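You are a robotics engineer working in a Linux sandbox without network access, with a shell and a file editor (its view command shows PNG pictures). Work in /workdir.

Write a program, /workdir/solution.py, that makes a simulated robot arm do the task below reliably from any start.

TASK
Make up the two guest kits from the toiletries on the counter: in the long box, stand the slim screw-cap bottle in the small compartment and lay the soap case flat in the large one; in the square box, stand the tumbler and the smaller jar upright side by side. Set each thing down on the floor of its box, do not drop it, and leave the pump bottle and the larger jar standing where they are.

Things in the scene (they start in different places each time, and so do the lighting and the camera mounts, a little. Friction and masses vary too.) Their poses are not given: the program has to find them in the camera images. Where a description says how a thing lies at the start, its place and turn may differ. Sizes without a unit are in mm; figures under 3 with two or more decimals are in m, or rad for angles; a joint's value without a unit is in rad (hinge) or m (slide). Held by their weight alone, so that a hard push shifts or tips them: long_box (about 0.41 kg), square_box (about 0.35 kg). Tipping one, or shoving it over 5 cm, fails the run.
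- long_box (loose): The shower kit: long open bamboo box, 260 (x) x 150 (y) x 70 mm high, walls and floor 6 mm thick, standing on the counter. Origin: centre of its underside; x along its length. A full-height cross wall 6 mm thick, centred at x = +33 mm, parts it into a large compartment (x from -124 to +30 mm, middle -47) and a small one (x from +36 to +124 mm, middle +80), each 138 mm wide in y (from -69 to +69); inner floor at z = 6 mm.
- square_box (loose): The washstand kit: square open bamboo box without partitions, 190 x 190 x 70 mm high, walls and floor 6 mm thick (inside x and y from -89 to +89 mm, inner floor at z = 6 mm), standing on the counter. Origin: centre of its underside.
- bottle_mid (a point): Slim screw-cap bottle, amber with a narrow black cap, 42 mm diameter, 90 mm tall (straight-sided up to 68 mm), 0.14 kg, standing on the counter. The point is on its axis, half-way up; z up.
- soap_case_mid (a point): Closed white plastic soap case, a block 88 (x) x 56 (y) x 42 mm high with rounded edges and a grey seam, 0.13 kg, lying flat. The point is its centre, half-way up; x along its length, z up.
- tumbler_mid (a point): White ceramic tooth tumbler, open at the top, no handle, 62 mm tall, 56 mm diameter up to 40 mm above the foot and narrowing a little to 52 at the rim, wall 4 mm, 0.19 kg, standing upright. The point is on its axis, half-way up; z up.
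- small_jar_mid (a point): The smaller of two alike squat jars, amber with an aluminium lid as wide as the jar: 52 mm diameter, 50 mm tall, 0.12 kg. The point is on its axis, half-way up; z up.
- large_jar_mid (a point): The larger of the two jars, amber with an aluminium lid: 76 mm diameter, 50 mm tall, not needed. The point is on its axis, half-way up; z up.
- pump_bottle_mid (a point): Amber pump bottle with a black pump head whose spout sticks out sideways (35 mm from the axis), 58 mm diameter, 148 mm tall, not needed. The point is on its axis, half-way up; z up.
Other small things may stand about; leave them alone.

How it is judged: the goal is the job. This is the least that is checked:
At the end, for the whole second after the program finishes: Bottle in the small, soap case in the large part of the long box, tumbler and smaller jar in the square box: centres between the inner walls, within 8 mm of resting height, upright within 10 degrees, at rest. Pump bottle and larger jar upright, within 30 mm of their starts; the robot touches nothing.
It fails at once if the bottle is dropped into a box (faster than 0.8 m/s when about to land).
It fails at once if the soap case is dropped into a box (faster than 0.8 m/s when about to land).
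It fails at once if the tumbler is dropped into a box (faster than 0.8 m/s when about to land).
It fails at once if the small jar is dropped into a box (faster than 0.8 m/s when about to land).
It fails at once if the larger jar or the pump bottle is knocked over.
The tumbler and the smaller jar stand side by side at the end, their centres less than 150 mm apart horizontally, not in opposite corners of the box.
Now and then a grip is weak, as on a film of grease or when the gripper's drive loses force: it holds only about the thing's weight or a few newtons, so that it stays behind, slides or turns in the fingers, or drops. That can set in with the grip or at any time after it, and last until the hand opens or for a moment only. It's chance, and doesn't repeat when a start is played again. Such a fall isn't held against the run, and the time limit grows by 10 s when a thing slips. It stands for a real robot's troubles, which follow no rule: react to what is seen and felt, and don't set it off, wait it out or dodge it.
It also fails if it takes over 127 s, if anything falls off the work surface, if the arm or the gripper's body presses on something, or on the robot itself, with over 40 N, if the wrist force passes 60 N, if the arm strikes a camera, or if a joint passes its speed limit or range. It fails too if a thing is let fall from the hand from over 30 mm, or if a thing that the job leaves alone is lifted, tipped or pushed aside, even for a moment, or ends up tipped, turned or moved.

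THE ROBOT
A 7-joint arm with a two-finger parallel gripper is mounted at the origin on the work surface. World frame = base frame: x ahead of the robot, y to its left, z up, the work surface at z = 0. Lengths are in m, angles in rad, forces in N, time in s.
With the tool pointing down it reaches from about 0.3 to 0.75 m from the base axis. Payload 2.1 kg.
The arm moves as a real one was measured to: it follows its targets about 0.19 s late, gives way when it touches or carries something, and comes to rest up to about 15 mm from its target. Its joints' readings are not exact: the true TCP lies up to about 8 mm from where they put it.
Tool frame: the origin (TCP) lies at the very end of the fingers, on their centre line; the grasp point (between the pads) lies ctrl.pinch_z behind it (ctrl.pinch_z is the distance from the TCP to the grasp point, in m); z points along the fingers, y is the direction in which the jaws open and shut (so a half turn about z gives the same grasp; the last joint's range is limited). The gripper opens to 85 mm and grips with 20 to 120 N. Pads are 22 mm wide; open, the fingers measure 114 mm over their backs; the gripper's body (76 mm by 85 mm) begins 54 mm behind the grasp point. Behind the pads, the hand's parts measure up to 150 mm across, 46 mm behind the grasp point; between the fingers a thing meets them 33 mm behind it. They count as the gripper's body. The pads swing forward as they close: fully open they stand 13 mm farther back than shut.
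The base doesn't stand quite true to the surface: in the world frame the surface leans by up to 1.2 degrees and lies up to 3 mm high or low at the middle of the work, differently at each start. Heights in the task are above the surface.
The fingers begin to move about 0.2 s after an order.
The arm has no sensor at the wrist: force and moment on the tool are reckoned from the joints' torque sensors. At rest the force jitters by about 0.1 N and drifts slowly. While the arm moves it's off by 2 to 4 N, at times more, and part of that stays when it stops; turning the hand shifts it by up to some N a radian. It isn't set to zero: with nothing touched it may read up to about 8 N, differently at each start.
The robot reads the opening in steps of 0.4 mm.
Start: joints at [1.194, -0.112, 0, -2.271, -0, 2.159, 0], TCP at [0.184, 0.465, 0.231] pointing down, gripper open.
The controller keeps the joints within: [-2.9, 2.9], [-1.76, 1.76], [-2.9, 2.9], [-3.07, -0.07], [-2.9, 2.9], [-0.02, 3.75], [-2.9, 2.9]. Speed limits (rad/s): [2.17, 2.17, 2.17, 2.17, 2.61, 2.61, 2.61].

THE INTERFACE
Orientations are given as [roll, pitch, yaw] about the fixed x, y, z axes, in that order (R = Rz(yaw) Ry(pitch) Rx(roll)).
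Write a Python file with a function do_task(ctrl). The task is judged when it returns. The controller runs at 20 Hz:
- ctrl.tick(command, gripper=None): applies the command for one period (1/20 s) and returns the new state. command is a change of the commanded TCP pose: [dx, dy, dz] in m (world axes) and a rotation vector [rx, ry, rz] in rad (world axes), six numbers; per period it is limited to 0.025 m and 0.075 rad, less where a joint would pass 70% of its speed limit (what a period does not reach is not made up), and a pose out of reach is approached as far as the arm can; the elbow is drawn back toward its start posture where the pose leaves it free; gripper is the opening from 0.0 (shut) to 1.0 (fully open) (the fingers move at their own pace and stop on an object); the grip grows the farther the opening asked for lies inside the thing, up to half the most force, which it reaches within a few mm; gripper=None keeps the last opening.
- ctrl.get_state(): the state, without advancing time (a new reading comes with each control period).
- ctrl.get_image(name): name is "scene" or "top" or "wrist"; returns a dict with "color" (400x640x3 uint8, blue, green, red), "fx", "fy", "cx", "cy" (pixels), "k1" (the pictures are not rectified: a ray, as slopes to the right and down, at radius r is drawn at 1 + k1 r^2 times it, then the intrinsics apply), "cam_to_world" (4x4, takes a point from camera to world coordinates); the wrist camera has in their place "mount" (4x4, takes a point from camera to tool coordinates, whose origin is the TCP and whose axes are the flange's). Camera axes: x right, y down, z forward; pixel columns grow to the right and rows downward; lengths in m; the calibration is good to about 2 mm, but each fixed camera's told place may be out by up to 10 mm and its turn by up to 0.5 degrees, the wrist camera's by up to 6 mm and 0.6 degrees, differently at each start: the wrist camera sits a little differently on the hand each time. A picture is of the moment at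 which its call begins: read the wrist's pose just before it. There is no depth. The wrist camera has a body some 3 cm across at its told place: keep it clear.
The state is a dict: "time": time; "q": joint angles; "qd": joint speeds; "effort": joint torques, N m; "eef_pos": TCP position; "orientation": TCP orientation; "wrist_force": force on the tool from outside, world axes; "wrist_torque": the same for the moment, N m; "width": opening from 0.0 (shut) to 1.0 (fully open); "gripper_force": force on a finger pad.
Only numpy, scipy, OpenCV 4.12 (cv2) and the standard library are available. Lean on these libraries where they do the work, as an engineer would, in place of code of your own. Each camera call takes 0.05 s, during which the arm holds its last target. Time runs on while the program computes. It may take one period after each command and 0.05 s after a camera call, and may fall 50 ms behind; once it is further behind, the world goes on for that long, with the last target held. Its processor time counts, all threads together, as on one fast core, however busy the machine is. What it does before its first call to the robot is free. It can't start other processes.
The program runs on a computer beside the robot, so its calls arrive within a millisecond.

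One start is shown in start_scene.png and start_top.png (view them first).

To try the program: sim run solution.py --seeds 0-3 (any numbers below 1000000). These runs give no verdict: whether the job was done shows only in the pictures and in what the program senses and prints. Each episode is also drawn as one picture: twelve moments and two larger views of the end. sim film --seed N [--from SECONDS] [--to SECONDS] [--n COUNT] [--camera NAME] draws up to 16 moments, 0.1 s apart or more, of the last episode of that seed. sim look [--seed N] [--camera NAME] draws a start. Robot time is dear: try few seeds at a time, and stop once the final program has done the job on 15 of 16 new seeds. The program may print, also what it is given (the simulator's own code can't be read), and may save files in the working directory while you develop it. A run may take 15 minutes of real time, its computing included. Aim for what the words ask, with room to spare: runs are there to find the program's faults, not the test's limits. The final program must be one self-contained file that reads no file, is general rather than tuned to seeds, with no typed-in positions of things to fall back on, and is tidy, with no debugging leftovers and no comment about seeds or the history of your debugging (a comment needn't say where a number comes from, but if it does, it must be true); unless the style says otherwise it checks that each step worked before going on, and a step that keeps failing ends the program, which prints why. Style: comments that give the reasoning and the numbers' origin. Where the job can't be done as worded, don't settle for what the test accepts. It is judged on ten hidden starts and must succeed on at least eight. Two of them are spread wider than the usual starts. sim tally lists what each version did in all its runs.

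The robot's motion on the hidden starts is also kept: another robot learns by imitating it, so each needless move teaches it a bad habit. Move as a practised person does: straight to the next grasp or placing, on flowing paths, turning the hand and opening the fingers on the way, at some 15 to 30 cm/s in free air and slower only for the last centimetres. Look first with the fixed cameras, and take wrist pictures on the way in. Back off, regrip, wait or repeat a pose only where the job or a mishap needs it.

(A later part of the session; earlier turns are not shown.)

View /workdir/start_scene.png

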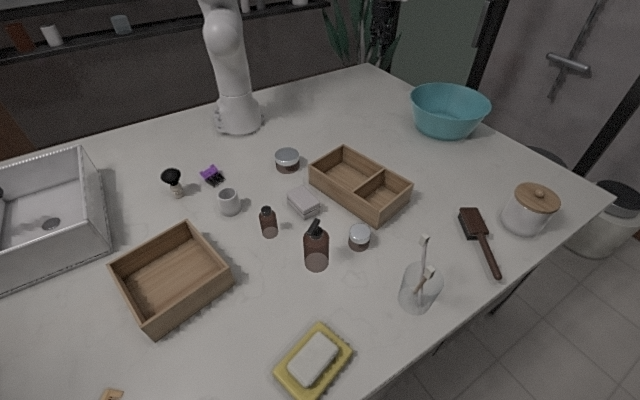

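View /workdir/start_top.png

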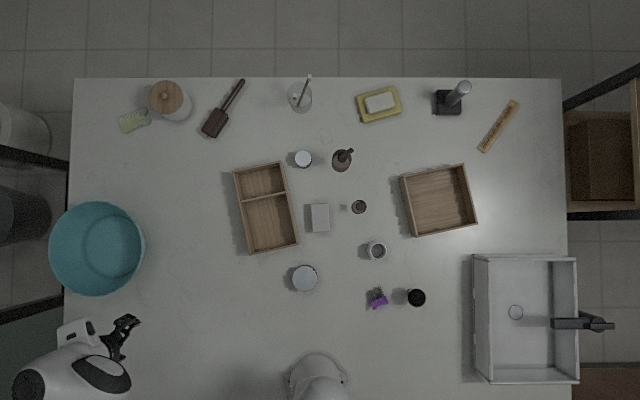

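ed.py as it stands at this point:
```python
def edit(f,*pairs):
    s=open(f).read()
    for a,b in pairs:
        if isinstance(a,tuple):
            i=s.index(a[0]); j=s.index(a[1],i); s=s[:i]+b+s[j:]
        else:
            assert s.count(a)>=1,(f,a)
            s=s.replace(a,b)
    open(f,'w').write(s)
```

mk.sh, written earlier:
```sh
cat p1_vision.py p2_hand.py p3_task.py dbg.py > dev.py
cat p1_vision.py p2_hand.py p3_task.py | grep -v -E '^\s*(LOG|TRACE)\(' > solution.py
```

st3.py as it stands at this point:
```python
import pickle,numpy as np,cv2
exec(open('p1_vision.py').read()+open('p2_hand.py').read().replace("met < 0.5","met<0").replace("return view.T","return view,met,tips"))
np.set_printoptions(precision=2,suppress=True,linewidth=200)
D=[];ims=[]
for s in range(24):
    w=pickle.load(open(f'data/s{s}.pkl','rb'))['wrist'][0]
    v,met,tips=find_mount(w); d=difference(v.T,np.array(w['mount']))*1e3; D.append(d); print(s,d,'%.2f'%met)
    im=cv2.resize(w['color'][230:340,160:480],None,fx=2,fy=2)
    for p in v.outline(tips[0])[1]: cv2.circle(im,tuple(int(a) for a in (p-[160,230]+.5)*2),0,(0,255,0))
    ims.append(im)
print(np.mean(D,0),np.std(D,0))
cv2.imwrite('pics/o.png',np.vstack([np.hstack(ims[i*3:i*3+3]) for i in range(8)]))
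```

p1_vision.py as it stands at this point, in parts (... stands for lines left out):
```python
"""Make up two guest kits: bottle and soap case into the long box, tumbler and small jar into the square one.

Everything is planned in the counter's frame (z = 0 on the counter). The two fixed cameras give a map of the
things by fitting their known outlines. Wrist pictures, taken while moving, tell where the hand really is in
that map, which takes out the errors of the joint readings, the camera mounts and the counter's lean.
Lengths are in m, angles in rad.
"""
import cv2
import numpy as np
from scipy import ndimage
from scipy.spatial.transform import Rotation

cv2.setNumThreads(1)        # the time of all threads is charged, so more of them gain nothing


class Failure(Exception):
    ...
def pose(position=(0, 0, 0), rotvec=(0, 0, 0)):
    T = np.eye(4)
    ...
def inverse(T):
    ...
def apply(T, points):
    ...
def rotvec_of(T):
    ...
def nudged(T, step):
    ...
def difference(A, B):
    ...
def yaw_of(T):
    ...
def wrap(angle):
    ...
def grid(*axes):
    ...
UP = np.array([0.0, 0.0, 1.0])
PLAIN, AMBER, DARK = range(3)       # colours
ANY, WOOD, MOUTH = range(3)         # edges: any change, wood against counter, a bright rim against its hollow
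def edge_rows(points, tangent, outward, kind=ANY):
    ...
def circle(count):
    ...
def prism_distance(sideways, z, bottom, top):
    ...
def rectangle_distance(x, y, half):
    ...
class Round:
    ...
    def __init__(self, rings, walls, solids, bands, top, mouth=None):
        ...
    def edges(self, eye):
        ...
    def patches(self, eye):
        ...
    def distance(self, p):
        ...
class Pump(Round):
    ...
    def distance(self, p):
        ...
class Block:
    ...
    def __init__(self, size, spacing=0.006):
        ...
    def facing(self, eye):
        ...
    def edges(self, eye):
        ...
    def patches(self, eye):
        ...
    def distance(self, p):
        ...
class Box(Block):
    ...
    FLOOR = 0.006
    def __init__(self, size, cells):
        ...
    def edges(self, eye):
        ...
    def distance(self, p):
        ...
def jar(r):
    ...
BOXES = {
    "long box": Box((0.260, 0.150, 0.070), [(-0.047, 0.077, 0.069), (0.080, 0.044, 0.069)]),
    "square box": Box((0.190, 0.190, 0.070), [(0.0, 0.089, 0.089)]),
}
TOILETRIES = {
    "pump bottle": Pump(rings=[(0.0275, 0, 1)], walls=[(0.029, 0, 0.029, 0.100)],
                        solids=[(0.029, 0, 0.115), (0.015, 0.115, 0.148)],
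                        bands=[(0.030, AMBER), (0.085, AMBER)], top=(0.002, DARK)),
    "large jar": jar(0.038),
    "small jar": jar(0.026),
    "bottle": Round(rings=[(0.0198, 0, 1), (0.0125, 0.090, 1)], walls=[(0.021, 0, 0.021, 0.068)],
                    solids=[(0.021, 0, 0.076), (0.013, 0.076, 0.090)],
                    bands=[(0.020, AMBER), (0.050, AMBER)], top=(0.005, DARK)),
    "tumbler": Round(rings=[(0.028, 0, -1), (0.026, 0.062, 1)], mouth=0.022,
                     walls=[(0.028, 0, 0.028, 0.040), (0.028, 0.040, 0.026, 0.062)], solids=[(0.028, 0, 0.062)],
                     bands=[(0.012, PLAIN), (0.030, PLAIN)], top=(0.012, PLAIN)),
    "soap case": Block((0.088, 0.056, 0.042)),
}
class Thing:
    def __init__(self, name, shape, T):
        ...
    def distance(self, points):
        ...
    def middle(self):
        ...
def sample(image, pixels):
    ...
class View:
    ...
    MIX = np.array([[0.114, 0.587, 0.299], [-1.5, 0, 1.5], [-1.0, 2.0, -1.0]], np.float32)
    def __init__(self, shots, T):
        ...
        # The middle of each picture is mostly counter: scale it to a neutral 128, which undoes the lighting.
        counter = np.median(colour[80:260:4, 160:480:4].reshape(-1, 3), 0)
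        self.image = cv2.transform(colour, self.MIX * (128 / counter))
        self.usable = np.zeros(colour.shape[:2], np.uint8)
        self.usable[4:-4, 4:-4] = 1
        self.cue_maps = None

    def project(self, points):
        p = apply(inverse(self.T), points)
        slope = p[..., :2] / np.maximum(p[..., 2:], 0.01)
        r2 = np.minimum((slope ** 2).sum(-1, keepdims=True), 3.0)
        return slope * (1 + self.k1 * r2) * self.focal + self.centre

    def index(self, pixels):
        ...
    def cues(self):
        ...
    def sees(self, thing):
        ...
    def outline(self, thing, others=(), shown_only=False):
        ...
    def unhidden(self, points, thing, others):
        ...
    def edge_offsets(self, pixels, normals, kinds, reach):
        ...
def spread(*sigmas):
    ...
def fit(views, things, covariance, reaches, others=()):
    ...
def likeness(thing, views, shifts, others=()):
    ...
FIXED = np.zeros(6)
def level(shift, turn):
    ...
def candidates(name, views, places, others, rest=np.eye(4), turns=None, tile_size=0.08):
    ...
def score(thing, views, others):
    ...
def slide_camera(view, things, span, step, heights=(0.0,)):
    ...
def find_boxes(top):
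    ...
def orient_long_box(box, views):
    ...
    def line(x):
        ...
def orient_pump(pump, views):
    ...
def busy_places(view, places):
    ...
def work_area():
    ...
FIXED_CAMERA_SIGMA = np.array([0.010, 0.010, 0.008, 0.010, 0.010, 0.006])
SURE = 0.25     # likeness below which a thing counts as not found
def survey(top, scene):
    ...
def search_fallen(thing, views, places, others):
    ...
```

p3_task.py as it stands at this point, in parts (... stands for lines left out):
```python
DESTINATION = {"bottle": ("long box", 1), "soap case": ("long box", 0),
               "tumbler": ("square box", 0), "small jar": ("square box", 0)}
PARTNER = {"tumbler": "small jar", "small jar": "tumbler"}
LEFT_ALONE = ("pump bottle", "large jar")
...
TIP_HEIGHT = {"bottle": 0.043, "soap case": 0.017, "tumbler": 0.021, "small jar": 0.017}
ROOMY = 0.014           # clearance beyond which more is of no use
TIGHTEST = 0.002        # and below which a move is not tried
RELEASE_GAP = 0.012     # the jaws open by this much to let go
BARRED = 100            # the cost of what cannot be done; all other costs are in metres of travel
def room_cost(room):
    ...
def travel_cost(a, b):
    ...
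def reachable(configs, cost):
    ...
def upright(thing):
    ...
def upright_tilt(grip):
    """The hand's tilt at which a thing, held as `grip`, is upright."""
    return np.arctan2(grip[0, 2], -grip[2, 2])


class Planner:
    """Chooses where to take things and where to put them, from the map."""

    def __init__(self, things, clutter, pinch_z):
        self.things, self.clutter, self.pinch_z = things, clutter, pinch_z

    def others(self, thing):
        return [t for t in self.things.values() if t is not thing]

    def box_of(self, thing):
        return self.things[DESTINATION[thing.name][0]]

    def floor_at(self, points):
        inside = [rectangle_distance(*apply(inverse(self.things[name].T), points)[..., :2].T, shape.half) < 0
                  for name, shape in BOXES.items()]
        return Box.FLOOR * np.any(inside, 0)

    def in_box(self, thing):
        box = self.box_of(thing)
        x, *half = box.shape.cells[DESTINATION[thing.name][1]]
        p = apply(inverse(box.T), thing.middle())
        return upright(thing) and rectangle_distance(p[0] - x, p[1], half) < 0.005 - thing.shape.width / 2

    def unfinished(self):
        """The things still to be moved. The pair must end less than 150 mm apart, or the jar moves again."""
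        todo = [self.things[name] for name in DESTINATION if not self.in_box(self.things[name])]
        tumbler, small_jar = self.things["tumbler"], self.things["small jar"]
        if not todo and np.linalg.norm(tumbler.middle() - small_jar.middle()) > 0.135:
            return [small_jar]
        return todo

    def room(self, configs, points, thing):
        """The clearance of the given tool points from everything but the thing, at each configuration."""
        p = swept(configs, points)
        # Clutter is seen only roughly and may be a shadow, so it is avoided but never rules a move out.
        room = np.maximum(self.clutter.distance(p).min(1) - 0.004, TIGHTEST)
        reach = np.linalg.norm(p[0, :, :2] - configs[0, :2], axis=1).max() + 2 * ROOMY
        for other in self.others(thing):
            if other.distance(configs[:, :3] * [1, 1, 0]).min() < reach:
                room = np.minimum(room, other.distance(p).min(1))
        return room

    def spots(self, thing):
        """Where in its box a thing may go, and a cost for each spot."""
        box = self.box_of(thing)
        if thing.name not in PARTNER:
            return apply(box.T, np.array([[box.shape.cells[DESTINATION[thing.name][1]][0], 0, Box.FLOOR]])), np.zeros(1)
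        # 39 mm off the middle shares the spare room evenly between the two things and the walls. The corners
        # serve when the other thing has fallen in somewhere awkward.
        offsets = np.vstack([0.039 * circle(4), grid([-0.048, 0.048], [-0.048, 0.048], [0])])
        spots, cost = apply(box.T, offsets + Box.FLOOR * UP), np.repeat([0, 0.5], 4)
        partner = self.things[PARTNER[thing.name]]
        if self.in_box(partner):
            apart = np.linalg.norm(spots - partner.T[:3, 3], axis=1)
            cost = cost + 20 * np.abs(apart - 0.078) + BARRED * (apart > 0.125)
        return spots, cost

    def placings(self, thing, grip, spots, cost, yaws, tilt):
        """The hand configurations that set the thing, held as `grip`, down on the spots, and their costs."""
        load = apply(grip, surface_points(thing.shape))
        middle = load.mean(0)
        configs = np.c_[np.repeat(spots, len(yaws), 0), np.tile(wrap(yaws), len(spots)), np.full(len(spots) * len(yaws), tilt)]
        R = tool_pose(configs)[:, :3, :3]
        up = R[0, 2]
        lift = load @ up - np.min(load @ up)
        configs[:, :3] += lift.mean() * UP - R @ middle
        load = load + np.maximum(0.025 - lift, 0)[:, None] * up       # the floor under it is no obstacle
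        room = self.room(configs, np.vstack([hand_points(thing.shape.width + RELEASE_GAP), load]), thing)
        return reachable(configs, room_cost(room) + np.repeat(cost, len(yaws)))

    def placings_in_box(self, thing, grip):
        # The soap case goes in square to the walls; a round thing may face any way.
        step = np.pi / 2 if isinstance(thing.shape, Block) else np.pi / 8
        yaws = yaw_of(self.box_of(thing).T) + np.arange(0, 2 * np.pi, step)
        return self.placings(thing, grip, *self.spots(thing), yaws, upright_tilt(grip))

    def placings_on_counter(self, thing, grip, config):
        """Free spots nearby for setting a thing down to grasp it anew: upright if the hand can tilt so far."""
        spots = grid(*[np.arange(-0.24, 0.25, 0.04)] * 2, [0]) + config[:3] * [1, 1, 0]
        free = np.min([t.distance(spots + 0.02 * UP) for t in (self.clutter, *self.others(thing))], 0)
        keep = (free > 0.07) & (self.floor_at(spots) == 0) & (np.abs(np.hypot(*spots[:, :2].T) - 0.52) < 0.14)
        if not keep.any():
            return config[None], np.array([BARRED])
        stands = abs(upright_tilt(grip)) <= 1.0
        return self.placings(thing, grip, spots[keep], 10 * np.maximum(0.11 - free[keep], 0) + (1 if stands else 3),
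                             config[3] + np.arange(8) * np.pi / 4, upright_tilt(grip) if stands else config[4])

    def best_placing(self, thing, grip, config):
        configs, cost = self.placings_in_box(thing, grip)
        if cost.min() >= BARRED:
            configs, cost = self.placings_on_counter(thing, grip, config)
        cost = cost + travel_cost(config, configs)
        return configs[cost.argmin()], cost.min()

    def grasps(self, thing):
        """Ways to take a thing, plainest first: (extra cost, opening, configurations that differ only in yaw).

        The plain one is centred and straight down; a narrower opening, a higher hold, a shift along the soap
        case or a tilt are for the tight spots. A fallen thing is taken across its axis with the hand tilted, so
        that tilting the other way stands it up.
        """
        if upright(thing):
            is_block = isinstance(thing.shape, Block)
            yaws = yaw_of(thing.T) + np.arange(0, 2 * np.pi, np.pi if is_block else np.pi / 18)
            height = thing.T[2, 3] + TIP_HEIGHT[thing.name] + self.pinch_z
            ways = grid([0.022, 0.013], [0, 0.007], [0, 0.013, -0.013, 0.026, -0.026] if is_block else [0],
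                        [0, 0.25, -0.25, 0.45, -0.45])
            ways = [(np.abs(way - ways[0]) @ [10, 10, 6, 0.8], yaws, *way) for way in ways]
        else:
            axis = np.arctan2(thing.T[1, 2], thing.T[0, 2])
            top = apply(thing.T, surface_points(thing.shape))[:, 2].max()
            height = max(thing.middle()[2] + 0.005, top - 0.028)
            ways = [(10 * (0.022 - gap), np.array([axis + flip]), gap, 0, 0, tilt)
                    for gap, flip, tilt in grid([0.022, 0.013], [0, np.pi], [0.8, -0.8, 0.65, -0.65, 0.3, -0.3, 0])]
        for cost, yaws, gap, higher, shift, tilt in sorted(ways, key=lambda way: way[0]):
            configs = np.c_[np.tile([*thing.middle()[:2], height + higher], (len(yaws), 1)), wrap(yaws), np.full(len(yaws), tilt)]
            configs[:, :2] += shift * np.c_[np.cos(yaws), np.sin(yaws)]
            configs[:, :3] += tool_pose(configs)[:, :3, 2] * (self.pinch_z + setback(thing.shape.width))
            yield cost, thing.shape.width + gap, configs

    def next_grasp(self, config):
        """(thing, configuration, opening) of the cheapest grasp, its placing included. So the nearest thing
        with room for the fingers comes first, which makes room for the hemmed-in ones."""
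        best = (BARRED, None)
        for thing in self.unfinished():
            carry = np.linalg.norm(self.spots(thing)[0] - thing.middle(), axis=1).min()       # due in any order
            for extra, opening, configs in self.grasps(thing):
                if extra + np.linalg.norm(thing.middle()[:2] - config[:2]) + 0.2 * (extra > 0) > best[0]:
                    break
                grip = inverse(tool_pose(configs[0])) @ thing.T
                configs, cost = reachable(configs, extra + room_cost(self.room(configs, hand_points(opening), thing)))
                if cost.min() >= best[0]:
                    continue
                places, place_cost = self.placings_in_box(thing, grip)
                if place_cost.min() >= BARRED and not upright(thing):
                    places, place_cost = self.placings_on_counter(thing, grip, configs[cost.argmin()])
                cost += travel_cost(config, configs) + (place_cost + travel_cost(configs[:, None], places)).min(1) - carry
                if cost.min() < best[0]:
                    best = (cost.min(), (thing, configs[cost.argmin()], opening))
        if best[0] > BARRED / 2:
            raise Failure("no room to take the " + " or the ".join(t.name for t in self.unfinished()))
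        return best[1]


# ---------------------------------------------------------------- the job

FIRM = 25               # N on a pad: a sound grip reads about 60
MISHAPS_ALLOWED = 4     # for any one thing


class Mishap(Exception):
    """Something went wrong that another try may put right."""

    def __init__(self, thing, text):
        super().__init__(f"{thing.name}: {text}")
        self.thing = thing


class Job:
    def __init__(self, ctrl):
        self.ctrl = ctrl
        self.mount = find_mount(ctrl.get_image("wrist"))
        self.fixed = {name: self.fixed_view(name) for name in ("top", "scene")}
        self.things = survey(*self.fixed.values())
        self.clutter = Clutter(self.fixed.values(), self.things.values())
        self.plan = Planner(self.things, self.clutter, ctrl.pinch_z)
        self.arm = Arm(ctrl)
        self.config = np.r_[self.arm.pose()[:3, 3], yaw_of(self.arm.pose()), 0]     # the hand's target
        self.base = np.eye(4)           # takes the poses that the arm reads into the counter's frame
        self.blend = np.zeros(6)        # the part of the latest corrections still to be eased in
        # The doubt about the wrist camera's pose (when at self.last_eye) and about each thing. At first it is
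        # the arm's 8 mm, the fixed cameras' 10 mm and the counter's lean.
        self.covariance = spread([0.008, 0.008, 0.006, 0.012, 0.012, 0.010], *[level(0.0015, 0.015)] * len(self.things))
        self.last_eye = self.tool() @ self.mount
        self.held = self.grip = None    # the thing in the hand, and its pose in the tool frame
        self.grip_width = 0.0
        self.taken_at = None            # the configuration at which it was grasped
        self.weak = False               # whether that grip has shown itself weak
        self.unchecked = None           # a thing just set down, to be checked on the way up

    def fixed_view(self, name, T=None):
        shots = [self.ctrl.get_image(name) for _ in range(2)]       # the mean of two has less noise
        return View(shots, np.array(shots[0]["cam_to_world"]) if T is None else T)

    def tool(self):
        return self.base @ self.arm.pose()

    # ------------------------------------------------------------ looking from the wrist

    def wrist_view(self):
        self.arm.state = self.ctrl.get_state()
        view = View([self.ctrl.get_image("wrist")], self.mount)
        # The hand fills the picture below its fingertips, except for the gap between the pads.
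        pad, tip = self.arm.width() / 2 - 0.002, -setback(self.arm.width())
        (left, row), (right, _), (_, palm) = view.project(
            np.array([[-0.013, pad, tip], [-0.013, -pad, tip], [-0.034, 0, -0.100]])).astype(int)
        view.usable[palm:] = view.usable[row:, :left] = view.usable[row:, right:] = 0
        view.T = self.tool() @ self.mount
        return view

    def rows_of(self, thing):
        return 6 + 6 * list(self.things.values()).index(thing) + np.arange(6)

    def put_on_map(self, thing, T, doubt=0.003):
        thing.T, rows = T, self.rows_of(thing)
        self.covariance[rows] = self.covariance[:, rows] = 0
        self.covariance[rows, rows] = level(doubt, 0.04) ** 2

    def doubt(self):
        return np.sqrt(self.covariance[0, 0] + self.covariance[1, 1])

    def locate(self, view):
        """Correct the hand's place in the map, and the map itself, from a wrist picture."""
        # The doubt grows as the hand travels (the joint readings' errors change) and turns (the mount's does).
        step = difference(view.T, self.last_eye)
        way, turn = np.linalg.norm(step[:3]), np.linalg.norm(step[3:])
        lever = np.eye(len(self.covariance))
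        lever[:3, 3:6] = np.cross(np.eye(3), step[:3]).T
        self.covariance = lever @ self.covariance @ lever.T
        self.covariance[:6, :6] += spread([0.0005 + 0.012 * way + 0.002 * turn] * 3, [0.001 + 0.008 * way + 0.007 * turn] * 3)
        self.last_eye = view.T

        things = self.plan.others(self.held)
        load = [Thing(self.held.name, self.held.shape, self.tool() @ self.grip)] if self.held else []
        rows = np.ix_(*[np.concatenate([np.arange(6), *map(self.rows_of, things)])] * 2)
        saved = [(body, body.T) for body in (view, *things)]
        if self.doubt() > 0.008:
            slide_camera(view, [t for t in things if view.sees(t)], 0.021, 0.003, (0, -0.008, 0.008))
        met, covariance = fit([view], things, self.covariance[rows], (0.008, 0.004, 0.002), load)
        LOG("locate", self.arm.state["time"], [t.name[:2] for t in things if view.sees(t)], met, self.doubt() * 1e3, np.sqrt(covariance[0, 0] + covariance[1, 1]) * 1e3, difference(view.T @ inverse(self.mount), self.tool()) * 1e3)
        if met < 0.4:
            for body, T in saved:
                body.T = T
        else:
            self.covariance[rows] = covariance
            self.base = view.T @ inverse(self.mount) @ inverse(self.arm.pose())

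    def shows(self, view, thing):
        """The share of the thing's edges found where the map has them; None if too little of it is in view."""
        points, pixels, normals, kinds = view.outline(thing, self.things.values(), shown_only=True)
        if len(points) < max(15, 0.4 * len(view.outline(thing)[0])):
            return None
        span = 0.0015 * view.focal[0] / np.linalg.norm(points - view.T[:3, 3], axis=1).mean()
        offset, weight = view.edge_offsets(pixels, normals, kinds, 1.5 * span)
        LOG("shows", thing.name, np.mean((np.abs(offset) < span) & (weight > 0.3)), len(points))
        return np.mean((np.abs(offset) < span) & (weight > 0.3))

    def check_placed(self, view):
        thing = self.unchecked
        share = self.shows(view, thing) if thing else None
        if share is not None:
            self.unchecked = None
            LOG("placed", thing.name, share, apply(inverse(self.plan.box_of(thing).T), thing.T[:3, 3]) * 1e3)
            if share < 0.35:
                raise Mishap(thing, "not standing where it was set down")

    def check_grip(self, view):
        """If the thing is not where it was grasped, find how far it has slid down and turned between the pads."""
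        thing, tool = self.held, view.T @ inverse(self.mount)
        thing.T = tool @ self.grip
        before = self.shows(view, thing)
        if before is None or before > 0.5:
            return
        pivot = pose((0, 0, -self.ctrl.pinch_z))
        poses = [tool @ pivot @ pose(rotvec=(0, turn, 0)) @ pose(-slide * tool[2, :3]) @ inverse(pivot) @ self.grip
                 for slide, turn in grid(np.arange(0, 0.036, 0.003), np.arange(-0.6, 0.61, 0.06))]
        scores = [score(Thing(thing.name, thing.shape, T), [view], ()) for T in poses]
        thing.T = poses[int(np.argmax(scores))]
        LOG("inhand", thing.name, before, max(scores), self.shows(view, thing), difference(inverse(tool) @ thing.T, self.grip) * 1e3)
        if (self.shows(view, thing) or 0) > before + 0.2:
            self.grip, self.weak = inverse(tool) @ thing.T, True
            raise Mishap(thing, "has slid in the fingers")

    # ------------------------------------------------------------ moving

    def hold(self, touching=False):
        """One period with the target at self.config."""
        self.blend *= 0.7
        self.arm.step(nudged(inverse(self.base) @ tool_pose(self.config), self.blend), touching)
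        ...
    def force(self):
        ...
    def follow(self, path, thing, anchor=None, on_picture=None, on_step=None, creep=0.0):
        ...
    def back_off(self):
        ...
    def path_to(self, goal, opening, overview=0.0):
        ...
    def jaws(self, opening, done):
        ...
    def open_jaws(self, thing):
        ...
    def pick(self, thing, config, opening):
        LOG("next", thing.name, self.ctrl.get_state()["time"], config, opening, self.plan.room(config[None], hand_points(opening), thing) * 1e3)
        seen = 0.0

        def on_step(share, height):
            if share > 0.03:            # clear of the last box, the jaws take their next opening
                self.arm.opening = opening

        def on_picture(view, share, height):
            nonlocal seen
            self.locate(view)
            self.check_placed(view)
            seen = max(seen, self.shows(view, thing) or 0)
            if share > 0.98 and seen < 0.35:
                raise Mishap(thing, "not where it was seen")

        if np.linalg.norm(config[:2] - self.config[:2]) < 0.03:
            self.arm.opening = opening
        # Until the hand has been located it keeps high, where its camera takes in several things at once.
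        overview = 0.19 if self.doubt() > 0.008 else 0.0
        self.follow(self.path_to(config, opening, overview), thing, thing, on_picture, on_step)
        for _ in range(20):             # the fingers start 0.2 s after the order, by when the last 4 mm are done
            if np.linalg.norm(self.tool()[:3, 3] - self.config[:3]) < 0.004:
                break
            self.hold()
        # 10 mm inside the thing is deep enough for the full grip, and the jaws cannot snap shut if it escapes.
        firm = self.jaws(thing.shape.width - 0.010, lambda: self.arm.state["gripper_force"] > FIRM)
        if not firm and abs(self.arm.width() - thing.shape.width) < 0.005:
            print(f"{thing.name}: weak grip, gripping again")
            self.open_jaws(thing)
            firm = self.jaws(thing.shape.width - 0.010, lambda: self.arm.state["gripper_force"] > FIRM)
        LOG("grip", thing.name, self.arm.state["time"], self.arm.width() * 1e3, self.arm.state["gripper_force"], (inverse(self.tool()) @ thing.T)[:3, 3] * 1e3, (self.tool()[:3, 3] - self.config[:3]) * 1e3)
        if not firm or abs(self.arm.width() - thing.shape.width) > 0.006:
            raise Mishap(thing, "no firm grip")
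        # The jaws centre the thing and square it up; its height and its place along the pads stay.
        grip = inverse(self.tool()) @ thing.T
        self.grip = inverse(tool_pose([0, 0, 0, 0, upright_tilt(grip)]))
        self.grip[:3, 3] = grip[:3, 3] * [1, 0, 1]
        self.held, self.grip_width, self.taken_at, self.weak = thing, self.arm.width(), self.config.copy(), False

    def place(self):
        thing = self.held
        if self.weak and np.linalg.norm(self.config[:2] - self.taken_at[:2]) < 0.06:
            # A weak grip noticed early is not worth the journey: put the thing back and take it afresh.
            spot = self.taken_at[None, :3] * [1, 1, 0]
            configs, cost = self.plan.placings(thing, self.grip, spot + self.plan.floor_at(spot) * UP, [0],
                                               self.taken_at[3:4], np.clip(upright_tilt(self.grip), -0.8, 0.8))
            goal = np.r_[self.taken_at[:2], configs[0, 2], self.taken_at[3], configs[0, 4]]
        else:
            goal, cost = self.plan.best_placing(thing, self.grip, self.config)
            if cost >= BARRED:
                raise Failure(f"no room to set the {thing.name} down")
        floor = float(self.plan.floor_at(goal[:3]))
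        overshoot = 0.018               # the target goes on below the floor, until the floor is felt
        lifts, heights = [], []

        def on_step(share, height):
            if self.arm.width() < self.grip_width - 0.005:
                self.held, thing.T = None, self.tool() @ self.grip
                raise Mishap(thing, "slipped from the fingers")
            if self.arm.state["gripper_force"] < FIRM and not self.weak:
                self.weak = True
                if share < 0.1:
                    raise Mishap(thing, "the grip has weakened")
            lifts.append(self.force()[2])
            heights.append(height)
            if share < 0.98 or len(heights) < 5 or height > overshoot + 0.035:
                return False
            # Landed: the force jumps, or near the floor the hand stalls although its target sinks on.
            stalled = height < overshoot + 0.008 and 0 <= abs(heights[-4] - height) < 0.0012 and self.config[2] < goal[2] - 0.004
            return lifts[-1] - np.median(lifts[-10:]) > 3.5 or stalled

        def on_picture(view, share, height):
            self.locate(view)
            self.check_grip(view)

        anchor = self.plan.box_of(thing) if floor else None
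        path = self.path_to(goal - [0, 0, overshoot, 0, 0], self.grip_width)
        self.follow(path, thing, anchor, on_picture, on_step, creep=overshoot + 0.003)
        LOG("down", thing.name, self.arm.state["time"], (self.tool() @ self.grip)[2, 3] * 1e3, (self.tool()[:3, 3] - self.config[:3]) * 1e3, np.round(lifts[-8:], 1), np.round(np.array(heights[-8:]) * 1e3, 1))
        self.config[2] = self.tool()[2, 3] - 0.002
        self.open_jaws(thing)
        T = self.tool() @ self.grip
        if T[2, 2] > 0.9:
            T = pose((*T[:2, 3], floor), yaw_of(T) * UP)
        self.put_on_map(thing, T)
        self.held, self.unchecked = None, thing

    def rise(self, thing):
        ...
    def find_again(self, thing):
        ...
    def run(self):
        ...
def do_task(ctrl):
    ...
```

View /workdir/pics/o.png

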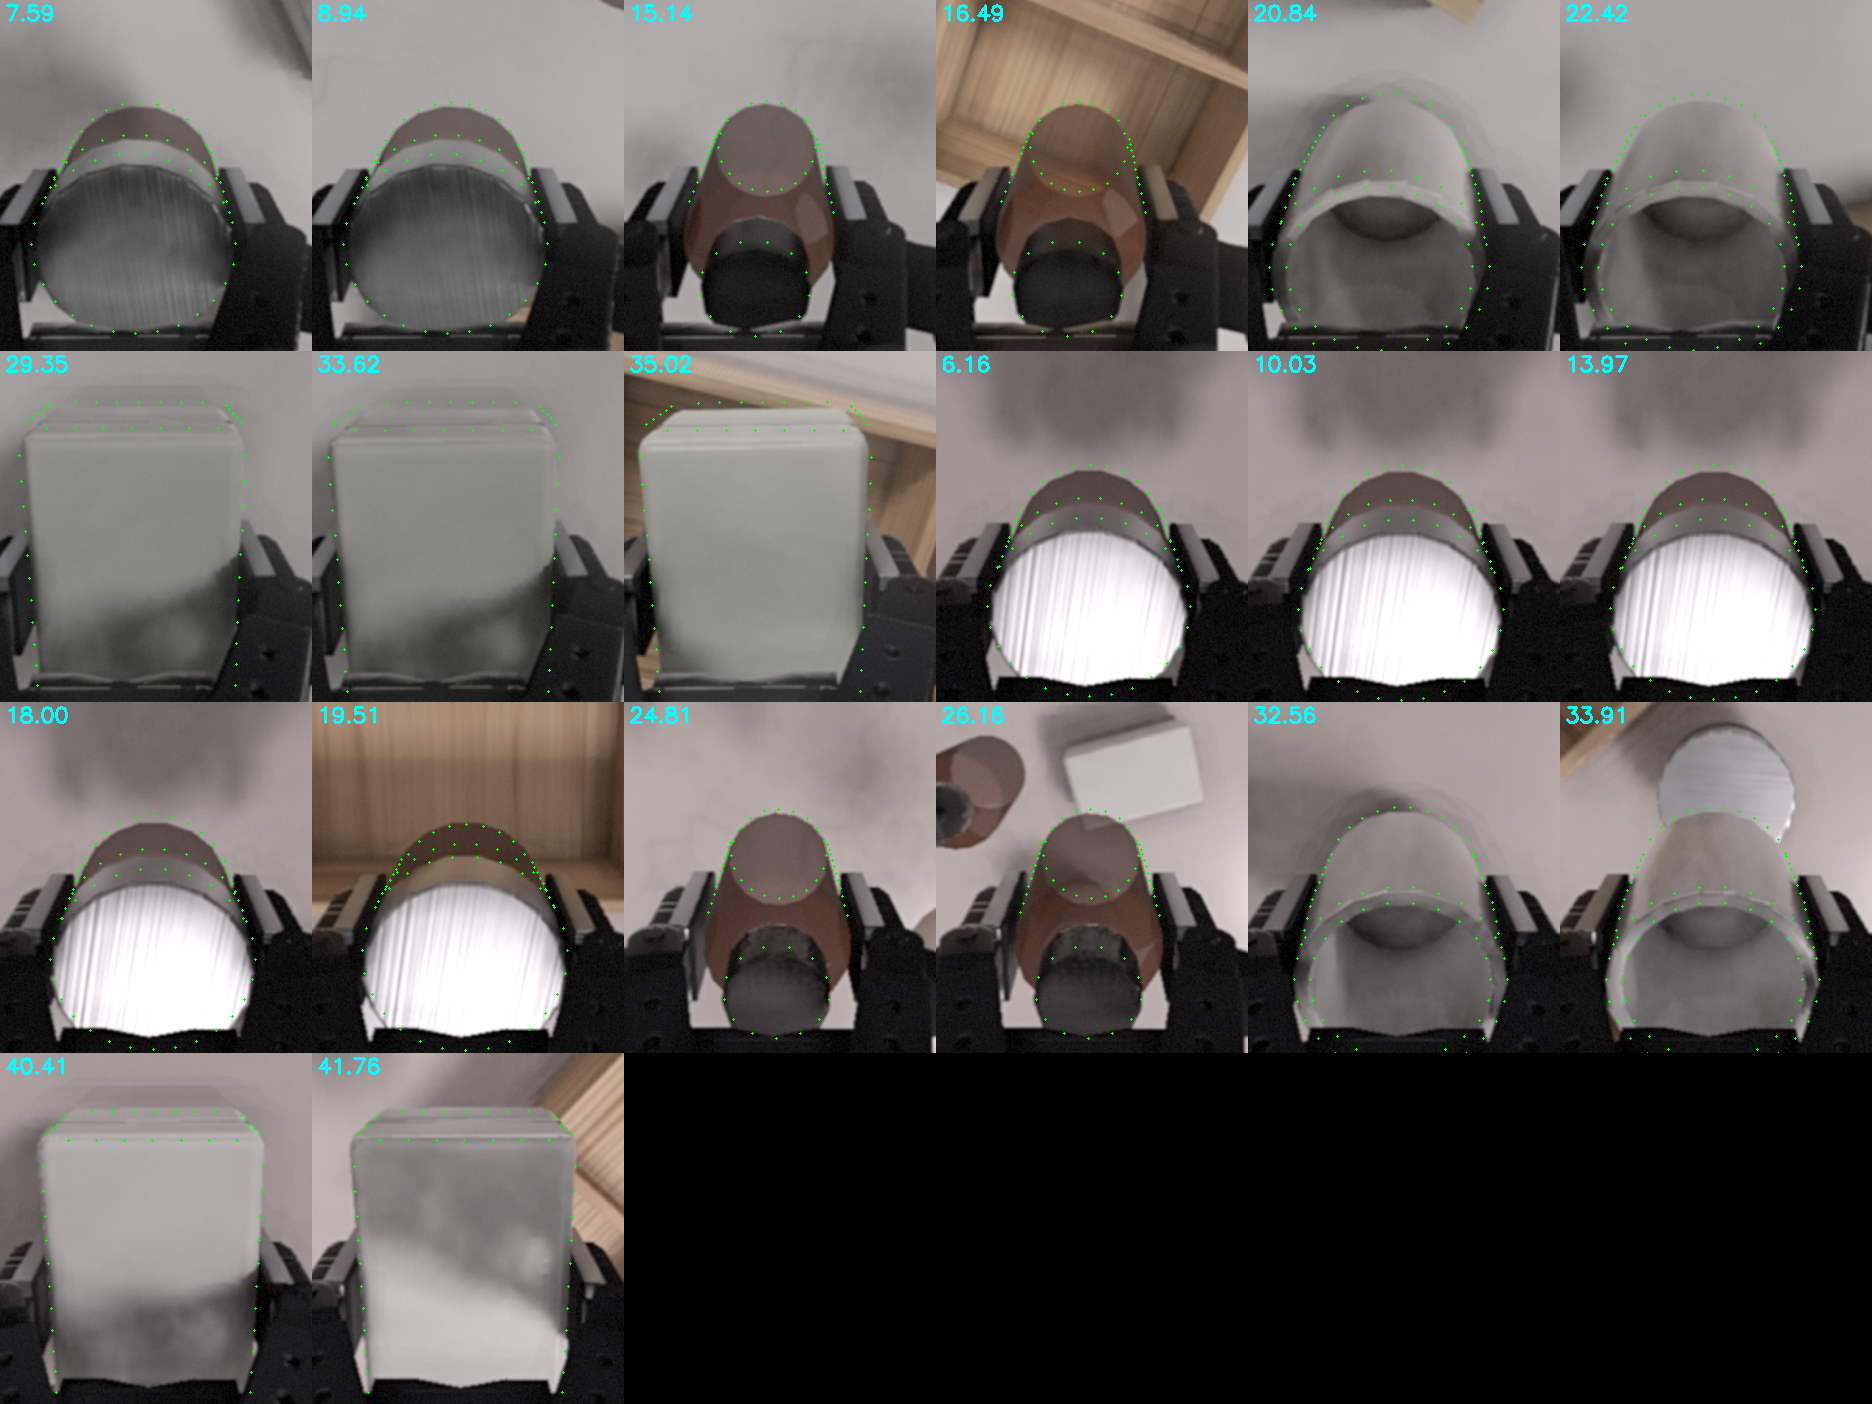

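```bash
cd /workdir; python3 - <<'E'
from ed import edit
edit('p1_vision.py',
("import cv2\n","import copy\n\nimport cv2\n"),
("    def project(self",'''    def coarse(self, factor):
        """The same view with fewer pixels, in which a search may take larger steps."""
        view = copy.copy(self)
        view.image = cv2.resize(self.image, None, fx=1 / factor, fy=1 / factor, interpolation=cv2.INTER_AREA)
        view.usable = cv2.resize(self.usable, view.image.shape[1::-1], interpolation=cv2.INTER_NEAREST)
        view.usable[[0, -1]] = view.usable[:, [0, -1]] = 0
        view.focal, view.centre, view.cue_maps = self.focal / factor, (self.centre + 0.5) / factor - 0.5, None
        return view

    def project(self'''))
edit('p3_task.py',
(("    def check_grip","    # ------------------------------------------------------------ moving"),'''    def note_grip(self, view):
        """Remember where the held thing's edges are in the picture: they stay put for as long as it does."""
        view.T, thing = self.mount, Thing(self.held.name, self.held.shape, self.grip)
        fit([view], [thing], spread(FIXED, [0.002, 0.001, 0.001, 0, 0, 0]), (0.004, 0.002))
        _, pixels, normals, kinds = view.outline(thing, shown_only=True)
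        offset, weight = view.edge_offsets(pixels, normals, kinds, 4)
        clear = weight > 0.4
        LOG("note", thing.name, difference(thing.T, self.grip) * 1e3, clear.sum())
        self.grip, self.grip_edges = thing.T, ((pixels + offset[:, None] * normals)[clear], normals[clear], kinds[clear])

    def check_grip(self, view):
        """If the held thing has moved in the picture, find how far it has slid down and turned between the pads."""
        thing = self.held
        if len(self.grip_edges[0]) < 8:
            return
        offset, weight = view.edge_offsets(*self.grip_edges, 3)
        LOG("still", thing.name, np.mean((np.abs(offset) < 1.5) & (weight > 0.15)))
        if np.mean((np.abs(offset) < 1.5) & (weight > 0.15)) > 0.45:
            return
        coarse, down = view.coarse(2), -self.tool()[2, :3]
        coarse.T, pivot = self.mount, pose((0, 0, -self.ctrl.pinch_z))
        moves = grid(np.arange(0, 0.034, 0.003), np.arange(-0.9, 0.91, 0.075))
        grips = [pivot @ pose(slide * down, (0, turn, 0)) @ inverse(pivot) @ self.grip for slide, turn in moves]
        # One picture hardly tells a small turn from a small slide; the slide is the likelier and the safer guess.
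        scores = [score(Thing(thing.name, thing.shape, T), [coarse], ()) for T in grips] - 0.15 * np.abs(moves[:, 1])
        best = scores.argmax()
        slide, turn = moves[best]
        LOG("inhand", thing.name, slide * 1e3, turn, scores.max(), scores[12])
        if (slide > 0.005 or abs(turn) > 0.2) and scores[best] > scores[np.abs(moves).sum(1).argmin()] + 0.1:
            self.grip, self.weak, self.slid = grips[best], True, self.slid + slide
            self.note_grip(view)
            raise Mishap(thing, "has moved in the fingers")

'''),
("        self.grip_width = 0.0\n","        self.grip_width = 0.0\n        self.grip_edges = None          # its edges in the wrist picture\n        self.slid = 0.0                 # how far it has been seen to slide down since\n"),
("""        self.held, self.grip_width, self.taken_at, self.weak = thing, self.arm.width(), self.config.copy(), False
""","""        self.held, self.grip_width, self.taken_at = thing, self.arm.width(), self.config.copy()
        self.weak, self.slid = False, 0.0
        self.note_grip(self.wrist_view())
"""),
("overshoot = 0.018               # the target goes on below the floor, until the floor is felt","overshoot = 0.018 + self.slid   # the target goes on below the floor, until the floor is felt"),
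("and 0 <= abs(heights","and abs(heights"),
)
E
sed -i "s/'cand',/'cand','still','note',/" dbg.py; sh mk.sh; cat > ih2.py <<'E'
exec(open('wv.py').read().split('R=pickle')[0])
import types
SH={**S.BOXES,**S.TOILETRIES};rng=np.random.default_rng(0)
for f in sorted(glob.glob('runs/*')):
    R=pickle.load(open(f,'rb'));prev=None
    j=S.Job.__new__(S.Job); j.ctrl=types.SimpleNamespace(pinch_z=.0187)
    for n,st,shot,info in R['pics']:
        if n!='wrist' or not info or not info[3]: prev=None; continue
        base,mount,Ts,held,grip=info
        j.ctrl.get_state=lambda:st; j.ctrl.get_image=lambda n:shot; j.arm=S.Arm(j.ctrl); j.base=base; j.mount=mount; j.slid=0
        if prev!=held:
            j.held=S.Thing(held,SH[held],np.eye(4)); j.grip=grip; j.note_grip(j.wrist_view()); print(S.REC['log'][-1]); prev=held; k=0; continue
        k+=1
        try: j.check_grip(j.wrist_view())
        except S.Mishap as m: print('FALSE',m)
        print('   ',S.REC['log'][-1],end='')
        if k==2:
          for sl,tu in ((.012,0),(.02,0),(.006,.4)):
            g,e=j.grip,j.grip_edges; pv=S.pose((0,0,-.0187)); j.grip=S.inverse(pv@S.pose((0,0,sl),(0,tu,0))@S.inverse(pv))@g
            j.grip_edges=(e[0]+[0,10],e[1],e[2]); print('\n      test',sl,tu,end=' ')
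            try: j.check_grip(j.wrist_view())
            except S.Mishap as m: pass
            j.grip,j.grip_edges=g,e
E
python3 ih2.py | grep -v '^$'
```

```text
note small jar [ 1.45 -0.13 -0.28  0.    0.    0.  ] 29
    still small jar 1.00    still small jar 1.00
      test 0.012 0 
      test 0.02 0 
      test 0.006 0.4     still small jar 1.00    still small jar 1.00note bottle [ 1.79 -0.08 -0.07  0.    0.    0.  ] 41
    still bottle 1.00    still bottle 0.98
      test 0.012 0 
      test 0.02 0 
      test 0.006 0.4     still bottle 0.95note tumbler [-0.59  0.23  0.23  0.    0.    0.  ] 35
    still tumbler 0.94    still tumbler 0.97
      test 0.012 0 inhand tumbler 9.00 -0.00 0.32 0.15
      test 0.02 0 inhand tumbler 18.00 -0.08 0.31 -0.02
      test 0.006 0.4 inhand tumbler 3.00 0.37 0.32 -0.02
    still tumbler 1.00    still tumbler 1.00note soap case [-1.1  -0.02  0.17  0.    0.    0.  ] 7
    note soap case [-1.1  -0.02  0.17  0.    0.    0.  ] 7    note soap case [-1.1  -0.02  0.17  0.    0.    0.  ] 7
      test 0.012 0 
      test 0.02 0 
      test 0.006 0.4     note soap case [-1.1  -0.02  0.17  0.    0.    0.  ] 7    note soap case [-1.1  -0.02  0.17  0.    0.    0.  ] 7note small jar [ 1.63 -0.19 -0.02  0.    0.    0.  ] 34
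    still small jar 1.00    still small jar 0.97
      test 0.012 0 inhand small jar 12.00 -0.00 0.59 0.24
      test 0.02 0 inhand small jar 18.00 -0.00 0.58 0.01
      test 0.006 0.4 inhand small jar 6.00 0.37 0.56 0.06
    still small jar 1.00    still small jar 0.97    still small jar 0.94note bottle [ 1.52  0.04 -0.14  0.    0.    0.  ] 36
    still bottle 0.94    still bottle 1.00
      test 0.012 0 
      test 0.02 0 
      test 0.006 0.4     still bottle 0.94note tumbler [ 2.24 -0.07 -0.28  0.    0.    0.  ] 30
    still tumbler 0.93    still tumbler 0.93
      test 0.012 0 inhand tumbler 12.00 -0.00 0.41 -0.05
      test 0.02 0 inhand tumbler 18.00 -0.00 0.37 0.02
      test 0.006 0.4 inhand tumbler 0.00 0.37 0.33 -0.01
    still tumbler 0.80    still tumbler 0.90    still tumbler 0.93note soap case [1.79 0.06 0.04 0.   0.   0.  ] 18
    still soap case 1.00note soap case [ 1.9  -0.   -0.01  0.    0.    0.  ] 17
    still soap case 1.00    still soap case 0.94
      test 0.012 0 
      test 0.02 0 
      test 0.006 0.4     still soap case 1.00    still soap case 0.94note small jar [ 2.05 -0.18 -0.08  0.    0.    0.  ] 29
    still small jar 0.93note small jar [ 2.06 -0.1  -0.16  0.    0.    0.  ] 29
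    still small jar 0.97note small jar [ 2.18 -0.07 -0.13  0.    0.    0.  ] 28
    still small jar 1.00note small jar [ 1.95 -0.09 -0.07  0.    0.    0.  ] 29
    still small jar 0.97    still small jar 1.00
      test 0.012 0 inhand small jar 12.00 -0.00 0.57 0.28
      test 0.02 0 inhand small jar 18.00 -0.00 0.59 0.10
      test 0.006 0.4 inhand small jar 6.00 0.37 0.52 -0.08
    still small jar 0.97    still small jar 1.00note bottle [ 1.53 -0.03 -0.13  0.    0.    0.  ] 42
    still bottle 1.00    still bottle 1.00
      test 0.012 0 
      test 0.02 0 
      test 0.006 0.4     still bottle 1.00    still bottle 1.00    still bottle 1.00    still bottle 0.98note tumbler [ 1.33  0.01 -0.13  0.    0.    0.  ] 32
    still tumbler 0.84    still tumbler 0.81
      test 0.012 0 
      test 0.02 0 
      test 0.006 0.4     still tumbler 0.78    still tumbler 0.94    still tumbler 0.88note soap case [-0.56  0.01  0.07  0.    0.    0.  ] 27
    still soap case 0.85    still soap case 0.81
      test 0.012 0 
      test 0.02 0 
      test 0.006 0.4     still soap case 0.96    still soap case 0.96    still soap case 1.00
```

```bash
cd /workdir; python3 - <<'E'
from ed import edit
edit('p3_task.py',("clear = weight > 0.4\n","clear = (weight > 0.3) & (np.abs(normals[:, 1]) > 0.4)      # a slide moves edges up or down the picture\n"),
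("len(self.grip_edges[0]) < 8","len(self.grip_edges[0]) < 5"),("(weight > 0.15)) > 0.45:","(weight > 0.15)) > 0.6:"))
E
sh mk.sh; mv runs/* old/; sim run dev.py --seeds 3-8 | cut -c1-130 | grep -v -E '^    next'
```

```text
seed 3: ran (32.93 s, 2.63 s of it while the program computed)
  peaks (forces smoothed over 0.04 s; joint_speed as a share of its limit): {'wrist_N': 12.13, 'joint_speed': 0.43}
  printed:
    grip tumbler 6.08 54.15 64.81 [-1.44 -1.02 19.16] [1.45 0.91 2.45]
    down tumbler 8.68 5.49 [ 1.37  0.41 12.21] [-2.3 -2.  -2.  -2.2 -2.4 -2.6 -1.8  5.3] [23.8 22.8 22.  21.3 20.5 19.4 18.1 17.6]
    placed tumbler 1.00 [-39.19  -2.91   6.  ]
    grip small jar 12.28 50.66 63.15 [-1.18 -1.3  16.07] [1.43 0.84 2.56]
    down small jar 15.88 3.14 [ 2.56  0.99 12.02] [-1.4 -1.2 -0.4 -0.5 -0.5 -0.4  0.9  8.1] [22.4 21.8 21.1 20.2 19.1 17.7 16.  15
    placed small jar 0.97 [39.26 -4.67  6.  ]
    grip soap case 19.28 54.85 65.40 [-1.77 -0.63 14.15] [1.68 0.78 1.44]
    down soap case 23.93 1.21 [ 2.65  0.67 13.21] [-1.2 -1.  -0.9 -0.6 -0.7  1.8  1.4  2.7] [21.1 20.3 19.2 17.9 16.3 14.5 13.3 13
    placed soap case 0.98 [-45.14  -1.41   6.  ]
    grip bottle 27.13 40.18 60.56 [-3.1   2.37 43.05] [ 2.75 -2.55  1.89]
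    down bottle 30.28 4.05 [ 0.78 -0.1  15.07] [ 0.  -0.   0.6  0.4  2.9  2.1  3.5  4.9] [20.9 20.1 19.3 18.3 17.1 16.2 16.2 16.1]
    placed bottle 1.00 [79.54 -2.44  6.  ]
    Both kits are made up.
    end 31.5833
seed 4: ran (35.06 s, 2.36 s of it while the program computed)
  peaks (forces smoothed over 0.04 s; joint_speed as a share of its limit): {'wrist_N': 10.88, 'joint_speed': 0.35}
  printed:
    grip soap case 5.99 54.85 64.57 [ 0.24 -2.56 13.21] [ 2.5  -0.63  0.5 ]
    inhand soap case 9.00 0.15 0.28 0.24
    down soap case 8.80 4.13 [-0.03 -0.47  9.75] [-2.8 -2.5 -2.7 -2.6 -2.4 -2.4  0.4  1.4] [25.3 23.8 22.6 21.7 20.7 19.7 18.5 17.
    placed soap case 0.98 [-45.    -0.06   6.  ]
    grip tumbler 11.90 53.80 65.35 [-0.13  0.2  17.51] [-0.14  0.17  0.8 ]
    down tumbler 14.90 5.03 [ 0.75  0.11 10.36] [-2.7 -2.5 -2.2 -2.2 -2.2 -1.9 -1.9  3.2] [23.2 21.7 20.7 20.1 19.7 19.2 18.5 17.5
    placed tumbler 0.97 [39.36 -3.24  6.  ]
    grip small jar 17.60 50.66 62.81 [-1.13 -1.78 14.56] [ 2.07 -0.28  1.05]
    down small jar 20.50 3.03 [0.07 0.09 9.58] [-2.7 -2.3 -2.2 -2.1 -2.  -2.1 -1.9 15.3] [23.6 22.3 21.3 20.5 19.7 18.8 17.7 16.3]
    placed small jar 0.97 [-41.13  -1.61   6.  ]
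    grip bottle 24.40 40.18 62.02 [ 0.98 -0.98 44.03] [-0.57 -1.13  2.86]
    bottle: the grip has weakened
    inhand bottle 3.00 -0.00 0.64 0.60
    inhand bottle 3.00 -0.00 0.64 0.61
    down bottle 26.66 3.33 [-1.14  1.95  8.37] [-4.4 -4.2 -4.3 -3.9 -2.5 -3.1 -2.6 -1.5] [36.6 31.3 27.2 24.1 22.  21.5 21.5 21.4]
    placed bottle 0.98 [ 251.83 -181.1    -0.  ]
    grip bottle 29.16 40.18 62.13 [ 0.23  0.37 43.11] [-0.33  0.19  1.94]
    down bottle 32.46 4.13 [ 0.88 -0.   11.87] [-2.2 -2.1 -2.1 -2.5 -2.8 -3.4 -1.6  1.7] [23.1 22.3 21.6 20.8 19.9 18.6 17.2 16.2]
    placed bottle 1.00 [82.32 -1.13  6.  ]
    Both kits are made up.
    end 33.7583
seed 5: ran (32.37 s, 2.42 s of it while the program computed)
  peaks (forces smoothed over 0.04 s; joint_speed as a share of its limit): {'wrist_N': 10.28, 'joint_speed': 0.37}
  printed:
    grip tumbler 6.47 53.10 67.78 [-2.64 -0.25 18.91] [1.13 2.13 2.23]
    down tumbler 9.22 6.41 [ 1.81 -1.32  8.78] [-2.4 -2.6 -2.5 -2.3 -2.2 -1.9 -1.6  3.8] [27.8 25.2 23.4 22.2 21.4 20.8 20.2 19.4]
    placed tumbler 1.00 [-39.9   -3.88   6.  ]
    grip small jar 12.53 50.66 62.89 [-0.88 -1.84 12.88] [ 2.03  0.2  -0.64]
    down small jar 15.88 6.26 [ 2.4   1.23 13.94] [-2.  -2.2 -1.8 -1.5 -0.2 -1.   0.9  3.5] [23.4 22.5 21.7 20.8 19.7 18.4 18.4 18
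    placed small jar 0.98 [40.72 -3.86  6.  ]
    grip bottle 20.23 40.18 62.32 [-1.05 -0.27 42.67] [0.81 0.4  1.51]
    down bottle 23.12 5.29 [ 1.96 -0.24 13.75] [-1.8 -2.  -2.1 -1.8 -2.   0.4  1.   2.6] [22.6 21.7 20.8 19.9 18.8 17.6 17.4 17.3]
    placed bottle 1.00 [82.67 -1.28  6.  ]
    grip soap case 26.38 54.85 65.85 [-2.99  0.54 13.19] [ 2.96 -0.71  0.48]
    down soap case 29.57 4.23 [ 0.92 -0.88 12.36] [-1.9 -1.7 -1.6 -1.8 -1.9 -1.6  1.4  5. ] [22.3 21.5 20.8 20.  19.2 18.1 16.8 16
    placed soap case 0.80 [-45.97  -0.36   6.  ]
    Both kits are made up.
    end 31.025
seed 6: ran (36.17 s, 2.02 s of it while the program computed)
  peaks (forces smoothed over 0.04 s; joint_speed as a share of its limit): {'wrist_N': 9.25, 'joint_speed': 0.43}
  printed:
    grip bottle 6.12 40.18 60.98 [-2.29  2.03 42.17] [1.51 2.09 1.03]
    down bottle 8.72 5.27 [-0.61  0.92  9.16] [-1.5 -1.2 -1.2 -0.7 -0.5 -0.2 -0.6 17.2] [26.6 24.6 23.2 22.1 21.3 20.5 19.6 18.5]
    placed bottle 0.98 [78.52 -1.32  6.  ]
    grip small jar 12.77 50.66 63.25 [-2.26 -0.45 15.87] [2.21 0.3  2.36]
    down small jar 15.67 3.71 [ 3.01 -0.77 15.46] [ 0.1  0.6  0.4 -0.1  2.9  3.6  3.4  6.6] [21.4 20.7 19.7 18.3 16.8 15.8 15.8 15
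    placed small jar 0.94 [ -1.7  -42.21   6.  ]
    grip tumbler 19.02 54.15 64.67 [-3.71  0.28 17.73] [ 3.29 -1.65  1.03]
    down tumbler 21.77 2.79 [-0.48  0.14  9.11] [-0.1 -0.3 -0.   0.  -0.1  0.1  0.3  6.3] [24.4 23.2 22.1 21.2 20.3 19.2 17.9 16.4
    placed tumbler 1.00 [-2.7  37.88  6.  ]
    grip soap case 25.22 54.85 64.61 [-1.9  -0.69 12.48] [ 2.04  0.02 -0.23]
    soap case: the grip has weakened
    soap case: the hand met something
    down soap case 27.67 1.25 [-2.17  0.1   9.88] [ 0.5  1.1  0.9  0.5  0.1 12.   1.3  7.6] [36.4 33.8 31.  27.8 22.8 20.7 19.3 19
    placed soap case 0.80 [ -77.09 -346.1    -0.  ]
    grip soap case 29.62 54.85 64.90 [-0.56  0.81 10.48] [ 0.26  0.91 -2.23]
    down soap case 33.42 6.03 [ 1.51 -0.09 12.64] [-0.6 -0.3 -0.8 -0.6 -0.3  1.2  2.7  4.5] [25.8 24.5 23.4 22.2 21.  19.7 18.2 18
    placed soap case 0.87 [-42.91   1.54   6.  ]
    Both kits are made up.
    end 34.8667
seed 7: ran (33.31 s, 2.51 s of it while the program computed)
  peaks (forces smoothed over 0.04 s; joint_speed as a share of its limit): {'wrist_N': 12.17, 'joint_speed': 0.44}
  printed:
    grip tumbler 6.26 53.10 66.95 [-1.19 -1.04 17.82] [1.39 0.68 1.1 ]
    down tumbler 9.01 5.27 [ 0.9  -0.37 11.93] [-0.5 -0.5 -0.3 -0.8 -0.9 -1.  -0.1  8.5] [24.3 23.1 22.2 21.3 20.3 19.2 17.8 17.4]
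    placed tumbler 0.99 [  1.62 -40.35   6.  ]
    grip small jar 12.51 50.66 62.88 [-0.87 -1.97 13.93] [ 2.12 -0.21  0.41]
    down small jar 15.86 3.12 [ 0.52 -0.21  9.56] [-0.4 -0.1 -0.2  0.1  0.1 -0.1 -0.1  4.6] [24.3 23.1 22.2 21.4 20.4 19.3 18.  16
    placed small jar 0.98 [ 2.88 37.48  6.  ]
    grip bottle 20.51 40.18 60.52 [-0.2   0.15 40.5 ] [ 0.06  0.13 -0.67]
    down bottle 23.46 2.52 [ 2.34  1.08 14.5 ] [-0.1 -0.2  2.1  2.5  2.5  2.6  2.9  3.2] [20.4 19.1 17.8 16.4 15.5 15.2 15.1 14.9]
    placed bottle 1.00 [81.6  -0.39  6.  ]
    grip soap case 27.31 54.85 66.95 [-2.66  0.7  14.18] [ 2.03 -1.73  1.48]
    down soap case 30.56 2.26 [ 2.45 -1.29  9.68] [ 0.1 -0.  -0.3 -0.4 -0.3  0.2  0.1  3.5] [23.2 22.5 21.8 21.1 20.2 19.  17.5 15
    placed soap case 0.82 [-44.15  -1.87   6.  ]
    Both kits are made up.
    end 32.0083
seed 8: ran (32.63 s, 2.08 s of it while the program computed)
  peaks (forces smoothed over 0.04 s; joint_speed as a share of its limit): {'wrist_N': 10.63, 'joint_speed': 0.41}
  printed:
    grip tumbler 5.98 54.85 64.87 [-1.29  0.01 18.96] [0.64 0.97 2.25]
    down tumbler 9.23 4.26 [0.67 1.59 9.36] [ 1.1  1.1  1.4  1.   1.3  1.2  1.3 12.4] [25.  23.4 22.2 21.3 20.6 19.7 18.7 17.5]
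    placed tumbler 1.00 [39.68 -1.81  6.  ]
    grip soap case 12.03 54.85 66.73 [-1.95 -1.7  13.36] [ 2.56 -0.24  0.65]
    down soap case 15.78 5.91 [2.07 1.81 8.3 ] [ 1.2  1.3  1.3  1.5  1.7  1.1  1.4 13.6] [28.5 25.8 23.9 22.6 21.6 20.7 19.9 18.9]
    placed soap case 0.93 [-42.2    2.88   6.  ]
    grip bottle 19.43 40.18 60.63 [ 0.54  0.41 41.71] [-0.67 -0.14  0.54]
    down bottle 22.23 4.69 [ 0.04 -0.56 11.99] [2.5 2.6 2.6 2.8 2.5 3.  4.1 6.3] [23.  22.3 21.5 20.8 19.8 18.7 17.4 16.8]
    placed bottle 1.00 [81.11 -1.72  6.  ]
    grip small jar 26.23 50.66 63.22 [-1.22 -1.61 16.95] [ 2.   -0.12  3.43]
    down small jar 29.88 3.50 [ 0.25  0.93 10.07] [ 1.7  1.8  2.1  2.4  2.3  1.9  2.  14.9] [24.1 23.1 22.3 21.5 20.7 19.7 18.4 16
    placed small jar 0.84 [-37.4   -3.11   6.  ]
    Both kits are made up.
    end 31.3333
seed 3 drawn, picture: /workdir/pics/film_40_3.png
seed 4 drawn, picture: /workdir/pics/film_40_4.png
seed 5 drawn, picture: /workdir/pics/film_40_5.png
seed 6 drawn, picture: /workdir/pics/film_40_6.png
seed 7 drawn, picture: /workdir/pics/film_40_7.png
seed 8 drawn, picture: /workdir/pics/film_40_8.png
6 run
```

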